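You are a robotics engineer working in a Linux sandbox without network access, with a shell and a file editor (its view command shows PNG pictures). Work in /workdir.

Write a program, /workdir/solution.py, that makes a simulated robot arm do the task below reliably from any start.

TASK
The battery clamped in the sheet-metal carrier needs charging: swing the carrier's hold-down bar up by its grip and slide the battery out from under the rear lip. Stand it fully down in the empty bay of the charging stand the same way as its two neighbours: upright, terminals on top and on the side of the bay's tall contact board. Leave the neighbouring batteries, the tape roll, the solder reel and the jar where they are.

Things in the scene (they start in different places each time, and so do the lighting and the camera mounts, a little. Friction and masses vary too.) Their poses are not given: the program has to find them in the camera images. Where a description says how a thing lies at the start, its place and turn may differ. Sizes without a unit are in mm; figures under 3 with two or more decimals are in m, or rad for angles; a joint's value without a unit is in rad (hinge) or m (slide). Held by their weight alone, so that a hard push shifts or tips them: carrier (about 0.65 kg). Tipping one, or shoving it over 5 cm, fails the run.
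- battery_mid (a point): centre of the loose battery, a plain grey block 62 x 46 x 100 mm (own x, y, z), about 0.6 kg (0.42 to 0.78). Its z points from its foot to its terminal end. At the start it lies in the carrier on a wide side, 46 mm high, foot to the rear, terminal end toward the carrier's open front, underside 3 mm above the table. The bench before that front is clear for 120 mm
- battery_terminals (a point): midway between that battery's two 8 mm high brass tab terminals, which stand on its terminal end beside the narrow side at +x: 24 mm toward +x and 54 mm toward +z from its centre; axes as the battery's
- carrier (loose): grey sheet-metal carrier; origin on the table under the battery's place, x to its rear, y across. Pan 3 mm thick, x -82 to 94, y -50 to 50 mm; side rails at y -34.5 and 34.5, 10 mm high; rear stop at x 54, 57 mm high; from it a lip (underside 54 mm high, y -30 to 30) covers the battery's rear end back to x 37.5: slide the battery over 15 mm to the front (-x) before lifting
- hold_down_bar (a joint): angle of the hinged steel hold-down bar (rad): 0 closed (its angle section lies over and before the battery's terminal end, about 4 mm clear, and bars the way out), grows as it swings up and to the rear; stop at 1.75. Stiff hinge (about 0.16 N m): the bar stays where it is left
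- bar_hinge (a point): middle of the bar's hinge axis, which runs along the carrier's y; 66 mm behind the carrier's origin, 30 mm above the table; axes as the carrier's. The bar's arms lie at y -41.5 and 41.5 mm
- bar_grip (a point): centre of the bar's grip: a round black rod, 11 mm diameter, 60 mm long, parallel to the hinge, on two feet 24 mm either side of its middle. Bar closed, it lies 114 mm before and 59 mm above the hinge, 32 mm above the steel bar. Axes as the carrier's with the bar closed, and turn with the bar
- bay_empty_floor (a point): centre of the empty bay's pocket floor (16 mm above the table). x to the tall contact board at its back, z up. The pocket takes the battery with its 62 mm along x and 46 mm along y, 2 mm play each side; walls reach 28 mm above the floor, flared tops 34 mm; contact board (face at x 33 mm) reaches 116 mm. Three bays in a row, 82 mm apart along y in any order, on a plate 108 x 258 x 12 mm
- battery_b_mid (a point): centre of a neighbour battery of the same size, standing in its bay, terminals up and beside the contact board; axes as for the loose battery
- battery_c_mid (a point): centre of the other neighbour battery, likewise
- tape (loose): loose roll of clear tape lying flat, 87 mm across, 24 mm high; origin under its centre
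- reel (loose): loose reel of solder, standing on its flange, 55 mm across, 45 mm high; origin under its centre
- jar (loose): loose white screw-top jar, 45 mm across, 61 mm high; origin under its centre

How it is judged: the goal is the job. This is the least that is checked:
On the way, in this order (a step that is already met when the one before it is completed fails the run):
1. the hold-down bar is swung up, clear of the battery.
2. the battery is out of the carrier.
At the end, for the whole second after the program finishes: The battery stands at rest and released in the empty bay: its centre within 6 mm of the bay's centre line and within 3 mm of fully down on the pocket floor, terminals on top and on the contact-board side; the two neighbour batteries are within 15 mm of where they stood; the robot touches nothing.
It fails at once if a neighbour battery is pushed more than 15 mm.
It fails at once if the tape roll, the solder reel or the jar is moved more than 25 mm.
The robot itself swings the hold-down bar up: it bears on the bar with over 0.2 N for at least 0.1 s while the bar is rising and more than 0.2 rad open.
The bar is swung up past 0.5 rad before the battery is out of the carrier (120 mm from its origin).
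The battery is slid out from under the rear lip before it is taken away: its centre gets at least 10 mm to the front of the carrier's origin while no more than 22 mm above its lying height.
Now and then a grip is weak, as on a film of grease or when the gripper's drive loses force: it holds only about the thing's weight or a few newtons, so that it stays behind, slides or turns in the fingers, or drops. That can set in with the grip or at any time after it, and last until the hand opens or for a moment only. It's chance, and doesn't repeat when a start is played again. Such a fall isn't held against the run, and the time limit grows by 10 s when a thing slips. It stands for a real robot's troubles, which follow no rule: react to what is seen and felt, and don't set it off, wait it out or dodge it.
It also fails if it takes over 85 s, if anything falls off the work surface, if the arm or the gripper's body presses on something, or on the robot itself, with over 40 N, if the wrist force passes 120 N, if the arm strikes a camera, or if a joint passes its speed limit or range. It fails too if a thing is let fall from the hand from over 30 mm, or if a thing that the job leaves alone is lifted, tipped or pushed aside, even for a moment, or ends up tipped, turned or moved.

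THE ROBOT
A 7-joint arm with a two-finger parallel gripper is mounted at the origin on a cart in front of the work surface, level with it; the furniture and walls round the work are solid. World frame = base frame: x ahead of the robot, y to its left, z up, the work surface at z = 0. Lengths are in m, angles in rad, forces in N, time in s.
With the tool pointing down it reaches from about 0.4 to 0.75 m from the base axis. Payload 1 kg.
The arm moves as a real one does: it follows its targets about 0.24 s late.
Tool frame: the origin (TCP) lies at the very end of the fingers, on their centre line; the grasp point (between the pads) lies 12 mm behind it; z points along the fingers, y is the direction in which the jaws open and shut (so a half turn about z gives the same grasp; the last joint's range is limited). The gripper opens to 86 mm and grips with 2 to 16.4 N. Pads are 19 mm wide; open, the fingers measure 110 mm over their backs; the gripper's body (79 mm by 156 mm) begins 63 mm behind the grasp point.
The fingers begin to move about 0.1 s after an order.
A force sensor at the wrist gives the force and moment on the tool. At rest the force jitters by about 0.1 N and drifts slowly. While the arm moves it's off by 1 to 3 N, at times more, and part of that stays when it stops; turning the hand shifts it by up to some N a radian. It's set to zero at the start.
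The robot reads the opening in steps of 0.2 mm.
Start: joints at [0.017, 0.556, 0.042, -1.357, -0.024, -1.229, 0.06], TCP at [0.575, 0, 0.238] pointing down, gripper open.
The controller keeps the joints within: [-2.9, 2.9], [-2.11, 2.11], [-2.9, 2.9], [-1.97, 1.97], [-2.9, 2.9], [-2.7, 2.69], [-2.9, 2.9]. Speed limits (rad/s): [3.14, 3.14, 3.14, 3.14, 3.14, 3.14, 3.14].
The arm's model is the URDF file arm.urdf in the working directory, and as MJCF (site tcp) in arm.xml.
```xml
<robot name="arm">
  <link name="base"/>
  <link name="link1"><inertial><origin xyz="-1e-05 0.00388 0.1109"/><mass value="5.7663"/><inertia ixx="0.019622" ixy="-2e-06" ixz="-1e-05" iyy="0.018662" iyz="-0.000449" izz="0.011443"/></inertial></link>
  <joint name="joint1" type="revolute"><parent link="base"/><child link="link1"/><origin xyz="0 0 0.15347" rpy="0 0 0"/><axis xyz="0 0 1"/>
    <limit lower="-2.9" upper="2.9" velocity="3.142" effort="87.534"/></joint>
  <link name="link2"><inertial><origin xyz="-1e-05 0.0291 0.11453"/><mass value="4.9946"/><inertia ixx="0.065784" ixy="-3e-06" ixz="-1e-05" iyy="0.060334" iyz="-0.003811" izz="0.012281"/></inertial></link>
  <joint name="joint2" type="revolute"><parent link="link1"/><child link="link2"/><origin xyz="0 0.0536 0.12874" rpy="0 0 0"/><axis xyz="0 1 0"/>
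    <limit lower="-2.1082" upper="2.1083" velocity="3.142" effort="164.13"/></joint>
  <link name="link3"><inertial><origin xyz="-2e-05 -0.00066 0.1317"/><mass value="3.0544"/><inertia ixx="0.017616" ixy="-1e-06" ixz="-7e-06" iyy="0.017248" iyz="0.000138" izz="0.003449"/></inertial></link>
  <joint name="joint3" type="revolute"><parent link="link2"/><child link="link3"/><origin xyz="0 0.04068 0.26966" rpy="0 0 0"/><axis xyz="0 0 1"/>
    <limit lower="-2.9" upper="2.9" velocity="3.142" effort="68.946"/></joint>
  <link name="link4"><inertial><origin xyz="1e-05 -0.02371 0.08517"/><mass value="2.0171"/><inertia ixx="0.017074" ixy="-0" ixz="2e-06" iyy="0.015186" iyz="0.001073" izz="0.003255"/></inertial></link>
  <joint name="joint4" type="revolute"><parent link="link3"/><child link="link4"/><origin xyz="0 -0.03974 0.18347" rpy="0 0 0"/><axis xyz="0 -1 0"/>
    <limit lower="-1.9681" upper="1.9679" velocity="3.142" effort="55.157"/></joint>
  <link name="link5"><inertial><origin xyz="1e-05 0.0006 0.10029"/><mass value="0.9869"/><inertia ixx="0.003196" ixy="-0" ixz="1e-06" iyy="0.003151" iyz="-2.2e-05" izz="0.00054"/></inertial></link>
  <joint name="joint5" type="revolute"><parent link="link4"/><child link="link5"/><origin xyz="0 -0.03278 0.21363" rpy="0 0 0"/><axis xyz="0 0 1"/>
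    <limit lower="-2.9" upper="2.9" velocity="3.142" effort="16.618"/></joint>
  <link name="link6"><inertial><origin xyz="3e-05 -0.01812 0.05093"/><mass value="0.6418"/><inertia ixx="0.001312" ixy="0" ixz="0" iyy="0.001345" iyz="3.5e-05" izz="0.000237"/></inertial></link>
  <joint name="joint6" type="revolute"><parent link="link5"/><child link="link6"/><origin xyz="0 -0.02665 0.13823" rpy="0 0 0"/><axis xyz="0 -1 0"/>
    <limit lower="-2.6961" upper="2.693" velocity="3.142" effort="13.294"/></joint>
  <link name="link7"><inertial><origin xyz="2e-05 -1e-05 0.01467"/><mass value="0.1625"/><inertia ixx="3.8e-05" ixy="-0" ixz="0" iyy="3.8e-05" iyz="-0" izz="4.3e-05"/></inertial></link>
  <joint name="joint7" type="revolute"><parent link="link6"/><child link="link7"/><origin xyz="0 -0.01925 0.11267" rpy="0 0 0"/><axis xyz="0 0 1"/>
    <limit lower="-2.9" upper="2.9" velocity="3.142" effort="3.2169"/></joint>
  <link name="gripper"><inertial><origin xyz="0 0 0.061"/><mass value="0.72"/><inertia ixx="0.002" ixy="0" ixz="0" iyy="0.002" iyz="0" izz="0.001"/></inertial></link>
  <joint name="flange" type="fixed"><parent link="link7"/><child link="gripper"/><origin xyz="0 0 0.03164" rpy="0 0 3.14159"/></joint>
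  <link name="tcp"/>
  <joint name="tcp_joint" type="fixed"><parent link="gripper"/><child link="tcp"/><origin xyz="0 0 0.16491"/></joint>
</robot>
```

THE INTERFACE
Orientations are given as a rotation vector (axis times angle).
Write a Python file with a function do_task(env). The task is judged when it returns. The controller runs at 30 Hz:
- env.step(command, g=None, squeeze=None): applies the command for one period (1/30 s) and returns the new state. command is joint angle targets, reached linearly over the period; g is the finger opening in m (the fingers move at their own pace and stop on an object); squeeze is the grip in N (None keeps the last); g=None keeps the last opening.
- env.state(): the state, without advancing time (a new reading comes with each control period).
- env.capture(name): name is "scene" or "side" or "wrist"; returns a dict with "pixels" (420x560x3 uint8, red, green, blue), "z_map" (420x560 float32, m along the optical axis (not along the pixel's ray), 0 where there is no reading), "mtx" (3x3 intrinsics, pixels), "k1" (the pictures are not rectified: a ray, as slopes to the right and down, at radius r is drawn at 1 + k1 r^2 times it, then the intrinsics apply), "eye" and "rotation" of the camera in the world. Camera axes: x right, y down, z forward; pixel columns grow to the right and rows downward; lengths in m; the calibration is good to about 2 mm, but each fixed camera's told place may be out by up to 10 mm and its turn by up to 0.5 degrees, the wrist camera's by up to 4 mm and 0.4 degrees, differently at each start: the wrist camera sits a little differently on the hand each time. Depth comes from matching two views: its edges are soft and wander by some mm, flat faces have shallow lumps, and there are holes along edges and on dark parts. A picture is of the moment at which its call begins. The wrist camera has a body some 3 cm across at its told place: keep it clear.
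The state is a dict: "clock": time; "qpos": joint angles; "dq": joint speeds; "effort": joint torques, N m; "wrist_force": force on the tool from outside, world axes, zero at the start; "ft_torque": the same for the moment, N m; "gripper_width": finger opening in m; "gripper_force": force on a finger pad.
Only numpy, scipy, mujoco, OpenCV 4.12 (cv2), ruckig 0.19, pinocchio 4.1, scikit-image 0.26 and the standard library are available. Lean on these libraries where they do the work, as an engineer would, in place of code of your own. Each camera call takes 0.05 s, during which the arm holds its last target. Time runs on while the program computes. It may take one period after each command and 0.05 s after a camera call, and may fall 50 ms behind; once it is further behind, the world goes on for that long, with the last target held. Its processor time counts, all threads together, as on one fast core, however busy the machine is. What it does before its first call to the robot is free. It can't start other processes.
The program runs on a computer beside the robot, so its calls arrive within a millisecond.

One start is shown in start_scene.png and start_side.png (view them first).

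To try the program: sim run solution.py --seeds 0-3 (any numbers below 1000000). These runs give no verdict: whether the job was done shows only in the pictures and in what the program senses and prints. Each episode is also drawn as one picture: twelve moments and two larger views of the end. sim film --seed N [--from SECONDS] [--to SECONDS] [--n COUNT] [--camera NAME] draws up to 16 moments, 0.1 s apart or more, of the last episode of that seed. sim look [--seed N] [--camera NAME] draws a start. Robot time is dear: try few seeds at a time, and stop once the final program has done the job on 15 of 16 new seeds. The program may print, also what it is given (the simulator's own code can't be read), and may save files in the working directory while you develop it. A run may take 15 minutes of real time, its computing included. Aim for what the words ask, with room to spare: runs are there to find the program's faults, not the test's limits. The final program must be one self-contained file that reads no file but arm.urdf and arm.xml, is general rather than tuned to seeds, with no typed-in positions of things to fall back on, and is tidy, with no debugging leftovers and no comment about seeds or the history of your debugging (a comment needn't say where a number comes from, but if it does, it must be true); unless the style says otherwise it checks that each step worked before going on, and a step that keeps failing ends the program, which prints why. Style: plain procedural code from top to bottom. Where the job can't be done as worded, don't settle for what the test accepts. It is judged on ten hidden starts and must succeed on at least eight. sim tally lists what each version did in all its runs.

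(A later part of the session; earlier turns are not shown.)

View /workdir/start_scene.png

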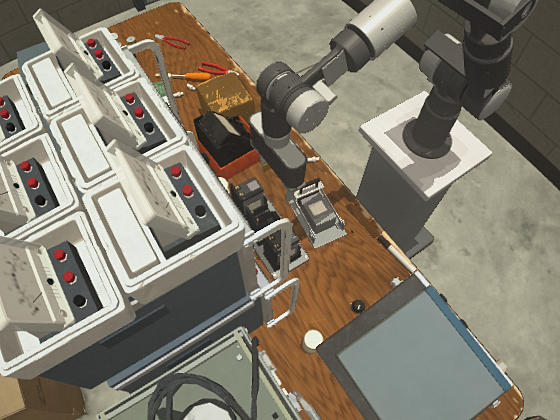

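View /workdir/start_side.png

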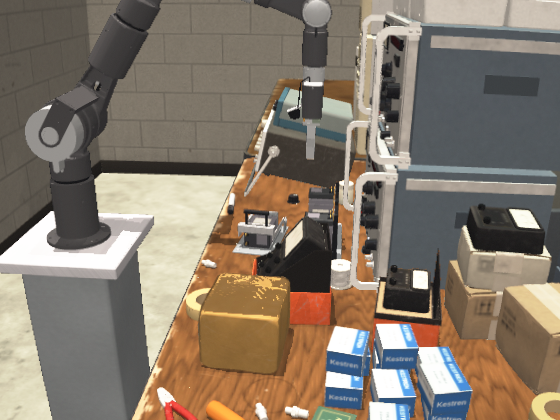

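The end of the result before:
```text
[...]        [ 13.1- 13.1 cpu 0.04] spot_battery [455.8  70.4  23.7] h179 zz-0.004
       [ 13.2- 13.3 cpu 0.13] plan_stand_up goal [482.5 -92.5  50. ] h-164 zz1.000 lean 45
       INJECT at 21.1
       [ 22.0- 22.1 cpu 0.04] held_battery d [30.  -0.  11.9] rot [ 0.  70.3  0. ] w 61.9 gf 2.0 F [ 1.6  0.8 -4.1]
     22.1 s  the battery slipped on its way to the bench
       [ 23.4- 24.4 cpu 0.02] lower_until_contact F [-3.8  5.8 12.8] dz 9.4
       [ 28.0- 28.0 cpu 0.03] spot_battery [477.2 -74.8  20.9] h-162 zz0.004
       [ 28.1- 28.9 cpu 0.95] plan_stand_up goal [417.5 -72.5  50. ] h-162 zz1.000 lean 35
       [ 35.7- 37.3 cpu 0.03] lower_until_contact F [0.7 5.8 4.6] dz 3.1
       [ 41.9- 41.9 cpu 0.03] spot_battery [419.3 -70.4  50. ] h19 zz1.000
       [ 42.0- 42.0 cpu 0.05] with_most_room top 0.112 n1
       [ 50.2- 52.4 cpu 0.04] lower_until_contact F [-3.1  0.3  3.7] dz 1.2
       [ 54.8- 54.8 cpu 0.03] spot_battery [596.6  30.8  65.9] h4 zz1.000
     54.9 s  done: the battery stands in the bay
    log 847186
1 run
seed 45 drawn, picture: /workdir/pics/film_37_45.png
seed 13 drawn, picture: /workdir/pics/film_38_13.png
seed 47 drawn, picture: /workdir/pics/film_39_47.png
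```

```bash
cd /workdir; sim film --seed 13 --from 36.8 --to 41 --n 12 --camera wrist; grep with_t dev/r.txt | sed -n 6,12p; sed -n 1,75p solution.py; grep -c '^$' solution.py; grep '^def ' solution.py | sed 's/(.*//' | sort | uniq -d
```

View /workdir/pics/film_38_13.png

```text
picture: /workdir/pics/part_2_13.png
       [ 28.3- 28.3 cpu 0.01] with_terminals [0, 0, 0, 103]
       [ 40.9- 40.9 cpu 0.01] with_terminals [0, 0, 1, 0]
       [ 42.0- 42.0 cpu 0.01] with_terminals [0, 0, 0, 0]
       [ 13.1- 13.1 cpu 0.01] with_terminals [0, 73, 0, 0]
       [ 28.0- 28.0 cpu 0.01] with_terminals [99, 0, 0, 2]
       [ 41.9- 41.9 cpu 0.01] with_terminals [0, 0, 0, 114]
       [ 54.8- 54.8 cpu 0.02] with_terminals [143, 0, 0, 0]
"""Move the battery from its carrier into the empty bay of the charging stand.

The arm finds the stand and the carrier by fitting box models to wrist-camera depth and
swings the bar up. It takes the lying battery with a slanted hand, slides it out and stands
it on the bench. The contact board leaves no room for that grip, so it takes the battery
again from above and lowers it into the bay. After every step it looks where the battery
really is and goes on from there.

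Poses are 4 x 4 matrices. Box tables are in mm, everything else is in m, rad, N and s.
"""
import itertools
import os

import cv2
import mujoco
import numpy as np
import pinocchio as pin
import ruckig
from scipy import fft, ndimage
from scipy.spatial import cKDTree

inv = np.linalg.inv
norm = np.linalg.norm
cv2.setNumThreads(1)

MODEL = mujoco.MjModel.from_xml_path("arm.xml" if os.path.exists("arm.xml") else "/workdir/arm.xml")
DATA = mujoco.MjData(MODEL)
JOINT_LIMIT = MODEL.jnt_range[:, 1] - 0.025
LIMIT_GAIN = np.array([2, 2, 2, 12, 2, 2, 3])
REST = np.array([0.1, 0.35, 0.0, -1.6, 0.0, -1.19])  # joints 1 to 6 with the hand high, pointing down
PERIOD = 1 / 30
LAG = 7                                 # periods by which the arm follows its targets
JOINT_SPEED = np.array([1.3, 1.1, 1.3, 1.3, 2.0, 2.0, 2.3])
UP = np.array([0.0, 0.0, 1.0])
OPEN, WIDE, NARROW = 0.086, 0.078, 0.066  # finger openings
FIRM = 16.4
PAD_WIDTH = 0.019
PAD_DEPTH = 0.012                       # grasp point behind the TCP
HALF = np.array([0.031, 0.023, 0.050])  # half sizes of the battery
LIFT = 0.015                            # first lift of the battery
BAY_PITCH = 0.082
BAY_FLOOR = 0.016
HOVER = (-0.008, 0.046)                 # x and z from its seat at which the battery waits over the bay


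# ---------------------------------------------------------------- geometry

def shift(x=0.0, y=0.0, z=0.0):
    T = np.eye(4)
    T[:3, 3] = x, y, z
    return T


def turn(x=0.0, y=0.0, z=0.0):
    """Pose of a pure rotation, given as a rotation vector."""
    T = np.eye(4)
    T[:3, :3] = pin.exp3(np.array([x, y, z], float))
    return T


def frame(origin, x_axis, z_axis):
    T = shift(*origin)
    T[:3, :3] = np.c_[x_axis, np.cross(z_axis, x_axis), z_axis]
    return T


def to_world(T, points):
    return points @ T[:3, :3].T + T[:3, 3]


def to_local(T, points):
    return (points - T[:3, 3]) @ T[:3, :3]


def heading(T):
212
```

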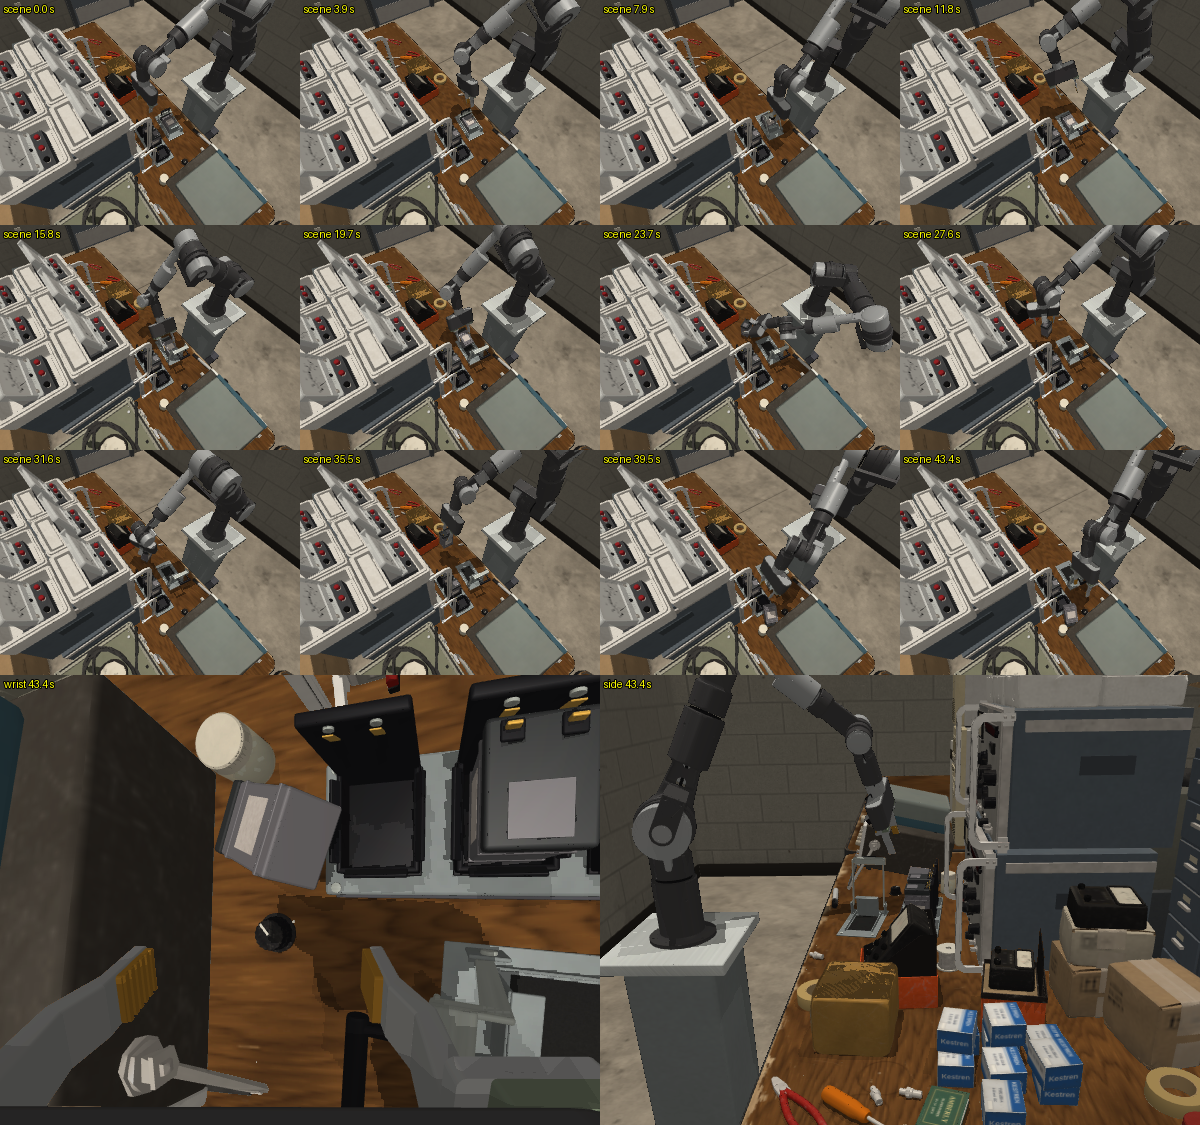

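```bash
cd /workdir; sim run solution.py --seeds 100-107 > dev/f1.txt; grep -v "found the" dev/f1.txt | sed 's/peaks (.*limit)//'
```

```text
seed 100: ran (42.57 s, 0.55 s of it while the program computed)
  : {'wrist_N': 6.87, 'joint_speed': 0.73}
  printed:
     12.5 s  the bar stands at 1.56 rad
     28.2 s  the battery is at [ 0.484 -0.056  0.051]
     41.3 s  the battery is at [ 0.624 -0.109  0.067]
     41.3 s  done: the battery stands in the bay
seed 101: ran (42.18 s, 0.49 s of it while the program computed)
  : {'wrist_N': 6.29, 'joint_speed': 0.73}
  printed:
     12.8 s  the bar stands at 1.62 rad
     27.6 s  the battery is at [ 0.469 -0.108  0.05 ]
     40.9 s  the battery is at [0.597 0.    0.066]
     40.9 s  done: the battery stands in the bay
seed 102: ran (42.71 s, 0.62 s of it while the program computed)
  : {'wrist_N': 9.64, 'joint_speed': 0.73}
  printed:
     12.4 s  the bar stands at 1.65 rad
     26.0 s  the battery is at [ 0.467 -0.164  0.05 ]
     41.4 s  the battery is at [0.618 0.016 0.066]
     41.4 s  done: the battery stands in the bay
seed 103: ran (41.45 s, 0.57 s of it while the program computed)
  : {'wrist_N': 6.76, 'joint_speed': 0.73}
  printed:
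     13.0 s  the bar stands at 1.59 rad
     27.3 s  the battery is at [ 0.478 -0.102  0.051]
     40.1 s  the battery is at [ 0.607 -0.04   0.066]
     40.1 s  done: the battery stands in the bay
seed 104: ran (42.58 s, 0.49 s of it while the program computed)
  : {'wrist_N': 6.17, 'joint_speed': 0.73}
  printed:
     12.7 s  the bar stands at 1.56 rad
     28.1 s  the battery is at [ 0.49  -0.096  0.051]
     41.3 s  the battery is at [0.614 0.065 0.067]
     41.3 s  done: the battery stands in the bay
seed 105: ran (41.08 s, 0.57 s of it while the program computed)
  : {'wrist_N': 9.66, 'joint_speed': 0.73}
  printed:
     12.4 s  the bar stands at 1.44 rad
     26.0 s  the battery is at [ 0.437 -0.028  0.05 ]
     39.7 s  the battery is at [0.614 0.111 0.066]
     39.8 s  done: the battery stands in the bay
seed 106: ran (40.8 s, 0.48 s of it while the program computed)
  : {'wrist_N': 10.48, 'joint_speed': 0.73}
  printed:
     12.5 s  the bar stands at 1.62 rad
     26.1 s  the battery is at [ 0.443 -0.159  0.05 ]
     39.5 s  the battery is at [0.611 0.016 0.066]
     39.5 s  done: the battery stands in the bay
seed 107: ran (47.48 s, 3.17 s of it while the program computed)
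  : {'wrist_N': 6.69, 'joint_speed': 0.73}
  printed:
     12.6 s  the bar stands at 1.62 rad
     34.0 s  the battery is at [0.463 0.135 0.05 ]
     46.2 s  the battery is at [0.605 0.104 0.066]
     46.2 s  done: the battery stands in the bay
seed 100 drawn, picture: /workdir/pics/film_47_100.png
seed 101 drawn, picture: /workdir/pics/film_47_101.png
seed 102 drawn, picture: /workdir/pics/film_47_102.png
seed 103 drawn, picture: /workdir/pics/film_47_103.png
seed 104 drawn, picture: /workdir/pics/film_47_104.png
seed 105 drawn, picture: /workdir/pics/film_47_105.png
seed 106 drawn, picture: /workdir/pics/film_47_106.png
seed 107 drawn, picture: /workdir/pics/film_47_107.png
8 run
```

```bash
cd /workdir; sim run solution.py --seeds 108-115 > dev/f2.txt; grep -v -e "found the" -e drawn dev/f2.txt | sed 's/peaks (.*limit)//'
python3 - <<'E'
import cv2,glob,numpy as np
for name,r in (('a',range(100,108)),('b',range(108,116))):
    o=[]
    for s in r:
        im=cv2.imread(sorted(glob.glob(f'pics/film_*_{s}.png'))[-1])
        z=lambda a:cv2.resize(a[35:205,100:220],(240,340),interpolation=cv2.INTER_CUBIC)
        o.append(cv2.putText(np.hstack([z(im[:225,:300]),z(im[450:675,900:]),cv2.resize(im[675:,:600],(453,340))]),str(s),(5,25),0,.9,(0,0,255),2))
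    cv2.imwrite(f'dev/{name}.png',np.vstack([np.hstack(o[i:i+2]) for i in range(0,8,2)]))
E
```

View /workdir/dev/a.png

View /workdir/dev/b.png

```text
seed 108: ran (40.46 s, 0.54 s of it while the program computed)
  : {'wrist_N': 8.86, 'joint_speed': 0.73}
  printed:
     12.4 s  the bar stands at 1.44 rad
     25.6 s  the battery is at [ 0.441 -0.024  0.051]
     39.2 s  the battery is at [ 0.619 -0.056  0.067]
     39.2 s  done: the battery stands in the bay
seed 109: ran (40.66 s, 0.57 s of it while the program computed)
  : {'wrist_N': 7.96, 'joint_speed': 0.73}
  printed:
     12.4 s  the bar stands at 1.44 rad
     25.7 s  the battery is at [ 0.443 -0.003  0.05 ]
     39.3 s  the battery is at [0.609 0.028 0.066]
     39.4 s  done: the battery stands in the bay
seed 110: ran (44.43 s, 0.81 s of it while the program computed)
  : {'wrist_N': 5.69, 'joint_speed': 0.73}
  printed:
     12.9 s  the bar stands at 1.56 rad
     26.6 s  the battery is at [ 0.438 -0.168  0.05 ]
     43.1 s  the battery is at [0.566 0.064 0.067]
     43.1 s  done: the battery stands in the bay
seed 111: ran (41.27 s, 0.68 s of it while the program computed)
  : {'wrist_N': 7.24, 'joint_speed': 0.73}
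  printed:
     12.2 s  the bar stands at 1.29 rad
     26.0 s  the battery is at [ 0.444 -0.005  0.05 ]
     40.0 s  the battery is at [0.612 0.021 0.066]
     40.0 s  done: the battery stands in the bay
seed 112: ran (40.39 s, 0.38 s of it while the program computed)
  : {'wrist_N': 9.87, 'joint_speed': 0.73}
  printed:
     12.7 s  the bar stands at 1.41 rad
     26.0 s  the battery is at [ 0.437 -0.038  0.05 ]
     39.1 s  the battery is at [ 0.612 -0.074  0.066]
     39.1 s  done: the battery stands in the bay
seed 113: ran (43.76 s, 0.81 s of it while the program computed)
  : {'wrist_N': 8.47, 'joint_speed': 0.73}
  printed:
     12.7 s  the bar stands at 1.59 rad
     28.0 s  the battery is at [ 0.463 -0.135  0.05 ]
     42.5 s  the battery is at [0.595 0.118 0.066]
     42.5 s  done: the battery stands in the bay
seed 114: ran (42.88 s, 0.6 s of it while the program computed)
  : {'wrist_N': 6.19, 'joint_speed': 0.73}
  printed:
     12.7 s  the bar stands at 1.59 rad
     26.3 s  the battery is at [ 0.468 -0.157  0.05 ]
     41.6 s  the battery is at [ 0.589 -0.078  0.066]
     41.6 s  done: the battery stands in the bay
seed 115: ran (41.61 s, 0.59 s of it while the program computed)
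  : {'wrist_N': 8.01, 'joint_speed': 0.73}
  printed:
     12.4 s  the bar stands at 1.59 rad
     27.3 s  the battery is at [ 0.483 -0.061  0.05 ]
     40.3 s  the battery is at [0.611 0.043 0.066]
     40.3 s  done: the battery stands in the bay
8 run
```

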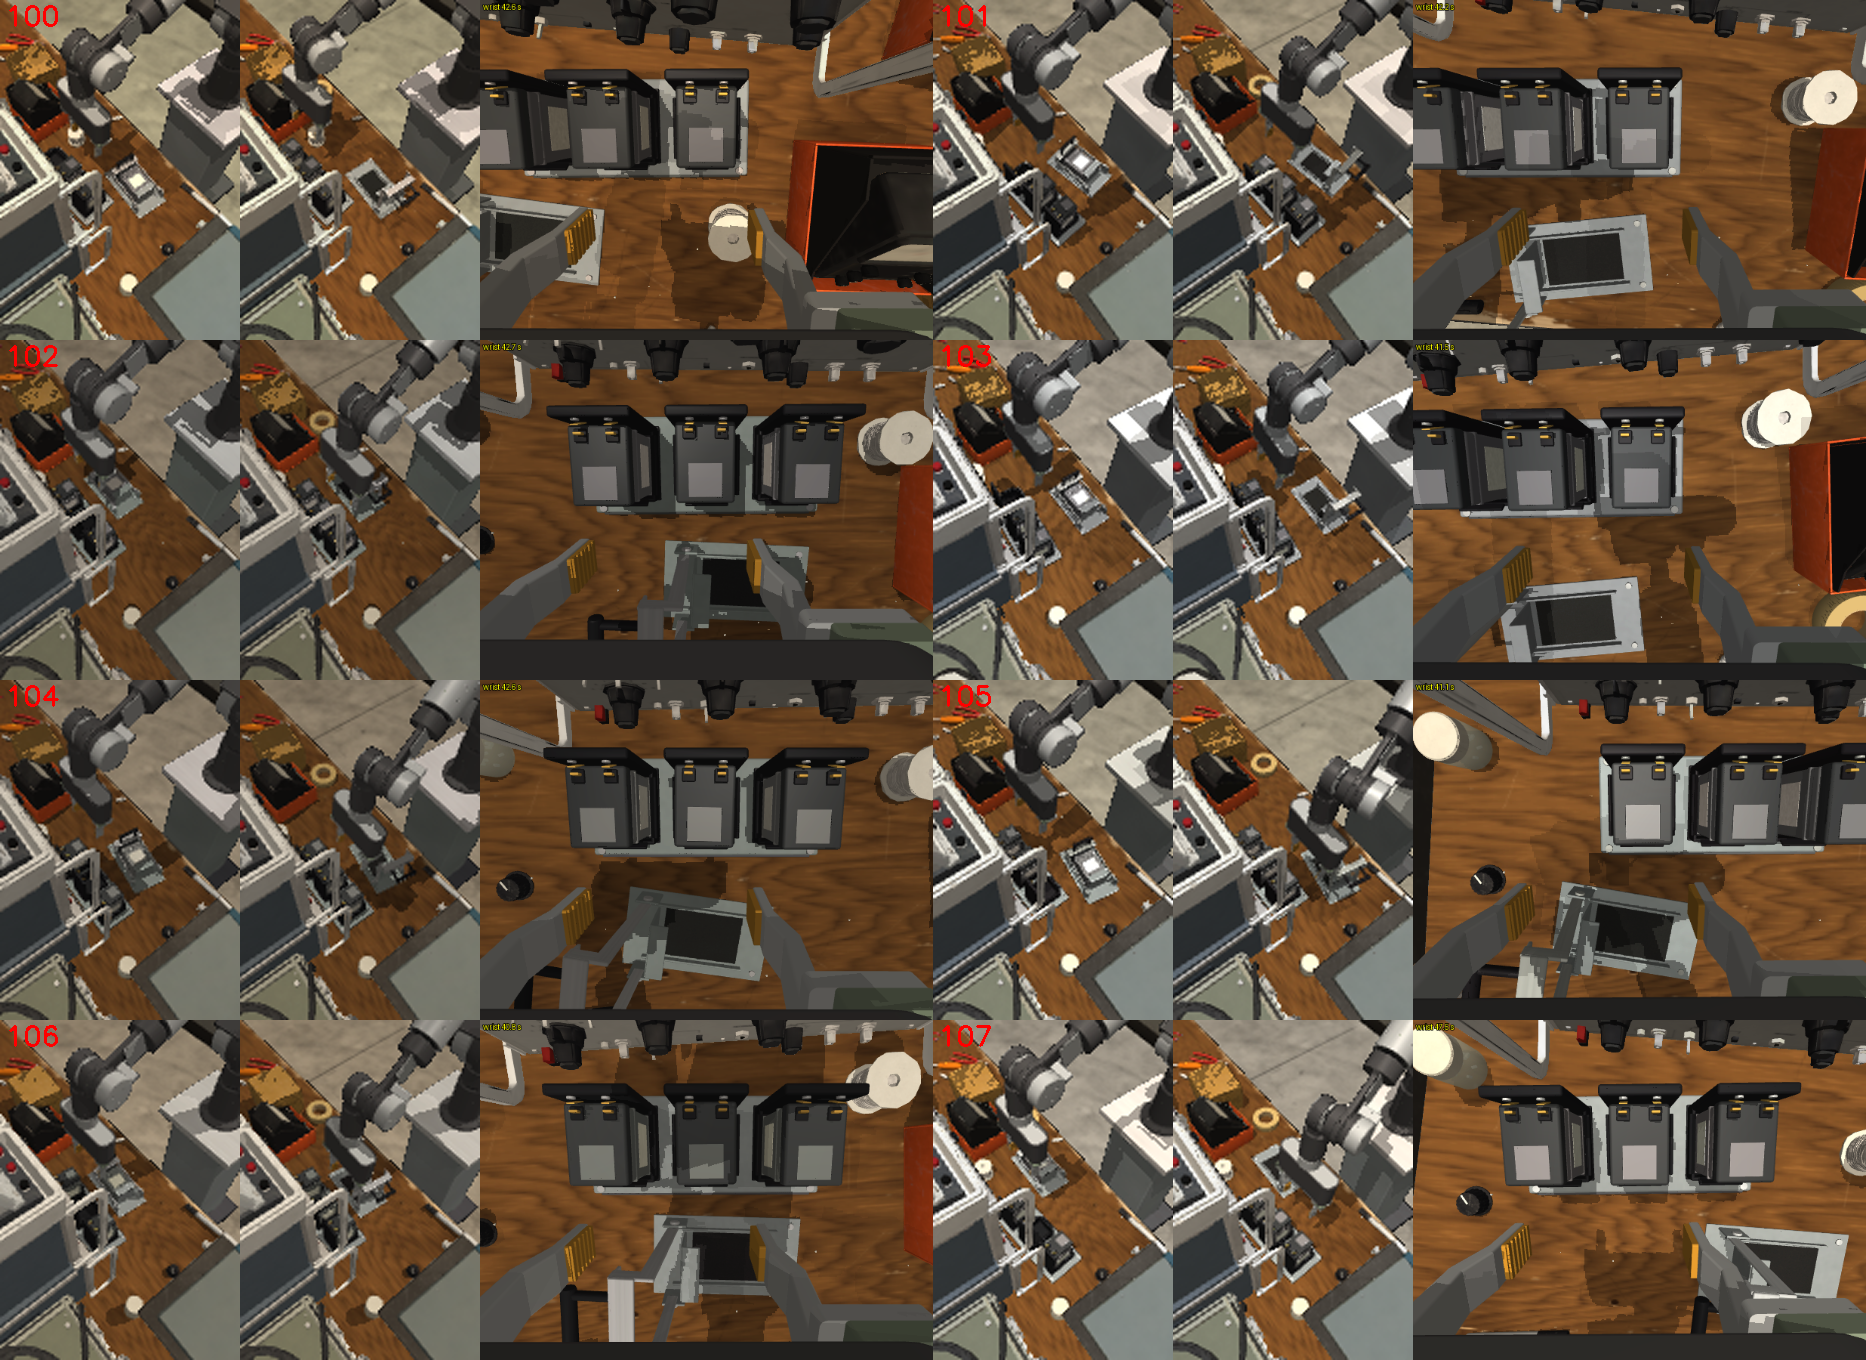

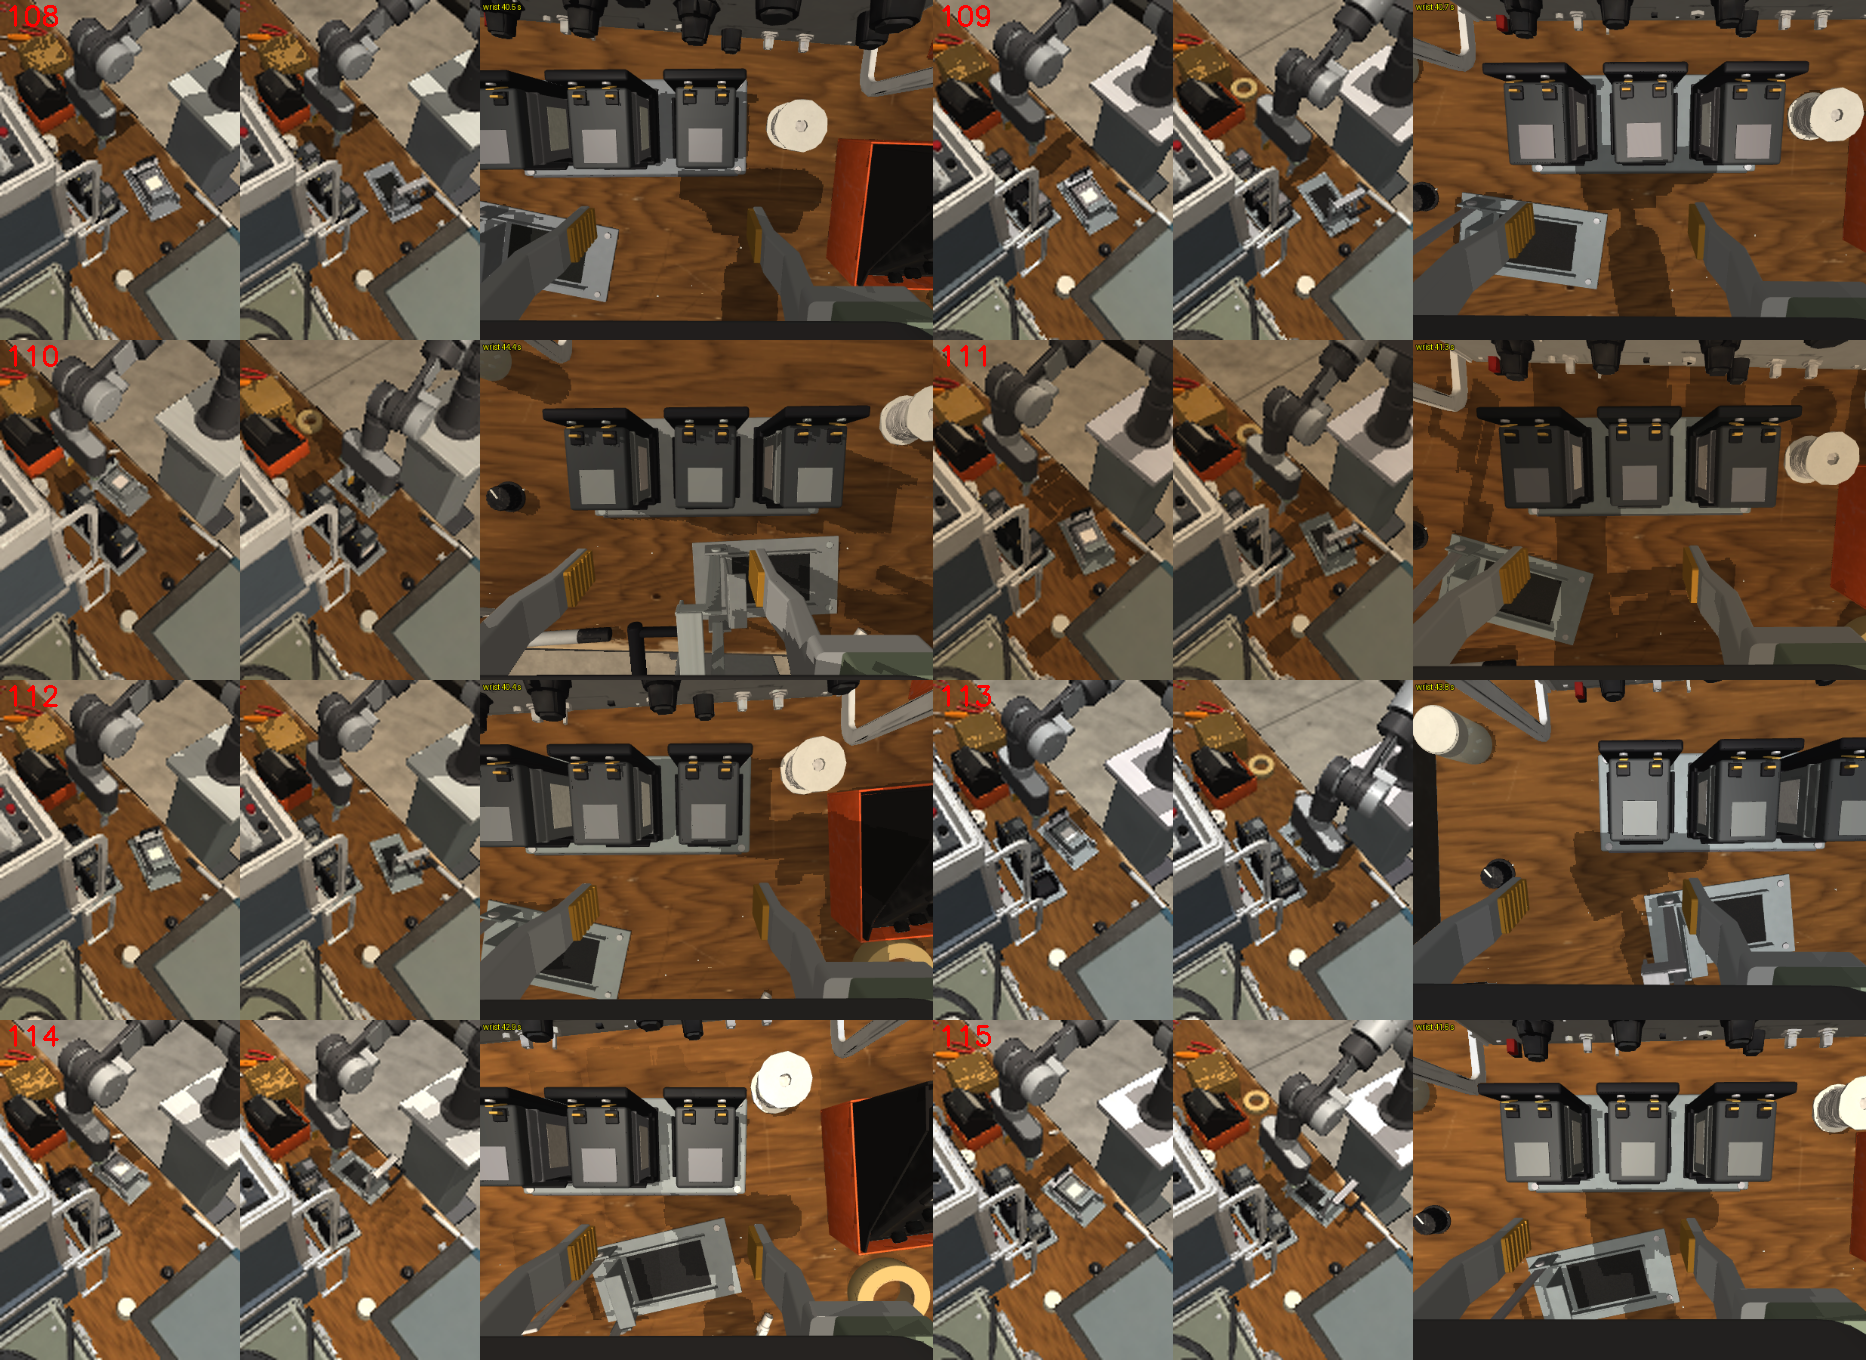

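```bash
cd /workdir; sim tally | tail -30 | cut -c1-200; grep -n -i -E "seed|debug|pickle|open\(" solution.py; for n in $(grep -oP '^(def \K\w+|[A-Z_]+(?= =))' solution.py); do [ $(grep -cw $n solution.py) -lt 2 ] && echo "only once: $n"; done
```

```text
versions 1-4: 15 runs
version 5, dev/dbg.py: 6 runs, on seeds 12-13,19-20,22,28; peak wrist force 36 N, highest fall 1 mm, largest shift of a thing to be left alone 13 mm
version 6, dev/sv.py: 1 runs, on seeds 22; peak wrist force 2 N, highest fall 0 mm, largest shift of a thing to be left alone 0 mm
version 7, dev/dbg.py: 6 runs, on seeds 12-13,22,40-42; peak wrist force 10 N, highest fall 0 mm, largest shift of a thing to be left alone 0 mm
version 8, dev/dbg.py: 4 runs, on seeds 13,22,41-42; peak wrist force 8 N, highest fall 0 mm, largest shift of a thing to be left alone 0 mm
version 9, dev/flt.py: 1 runs, on seeds 43; peak wrist force 7 N, highest fall 4 mm, largest shift of a thing to be left alone 0 mm
version 10, dev/flt.py: 1 runs, on seeds 44; peak wrist force 8 N, highest fall 18 mm, largest shift of a thing to be left alone 0 mm
version 11, dev/flt.py: 1 runs, on seeds 45; peak wrist force 7 N, highest fall 20 mm, largest shift of a thing to be left alone 0 mm
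version 12, dev/flt.py: 1 runs, on seeds 46; peak wrist force 8 N, highest fall 16 mm, largest shift of a thing to be left alone 0 mm
version 13, dev/flt.py: 1 runs, on seeds 45; peak wrist force 7 N, highest fall 15 mm, largest shift of a thing to be left alone 0 mm
version 14, dev/flt.py: 1 runs, on seeds 13; peak wrist force 7 N, highest fall 12 mm, largest shift of a thing to be left alone 6 mm
version 15, dev/flt.py: 1 runs, on seeds 47; peak wrist force 17 N, highest fall 0 mm, largest shift of a thing to be left alone 0 mm
version 16, solution.py as it stands: 16 runs, on seeds 100-115; peak wrist force 10 N, highest fall 0 mm, largest shift of a thing to be left alone 0 mm
only once: do_task
```

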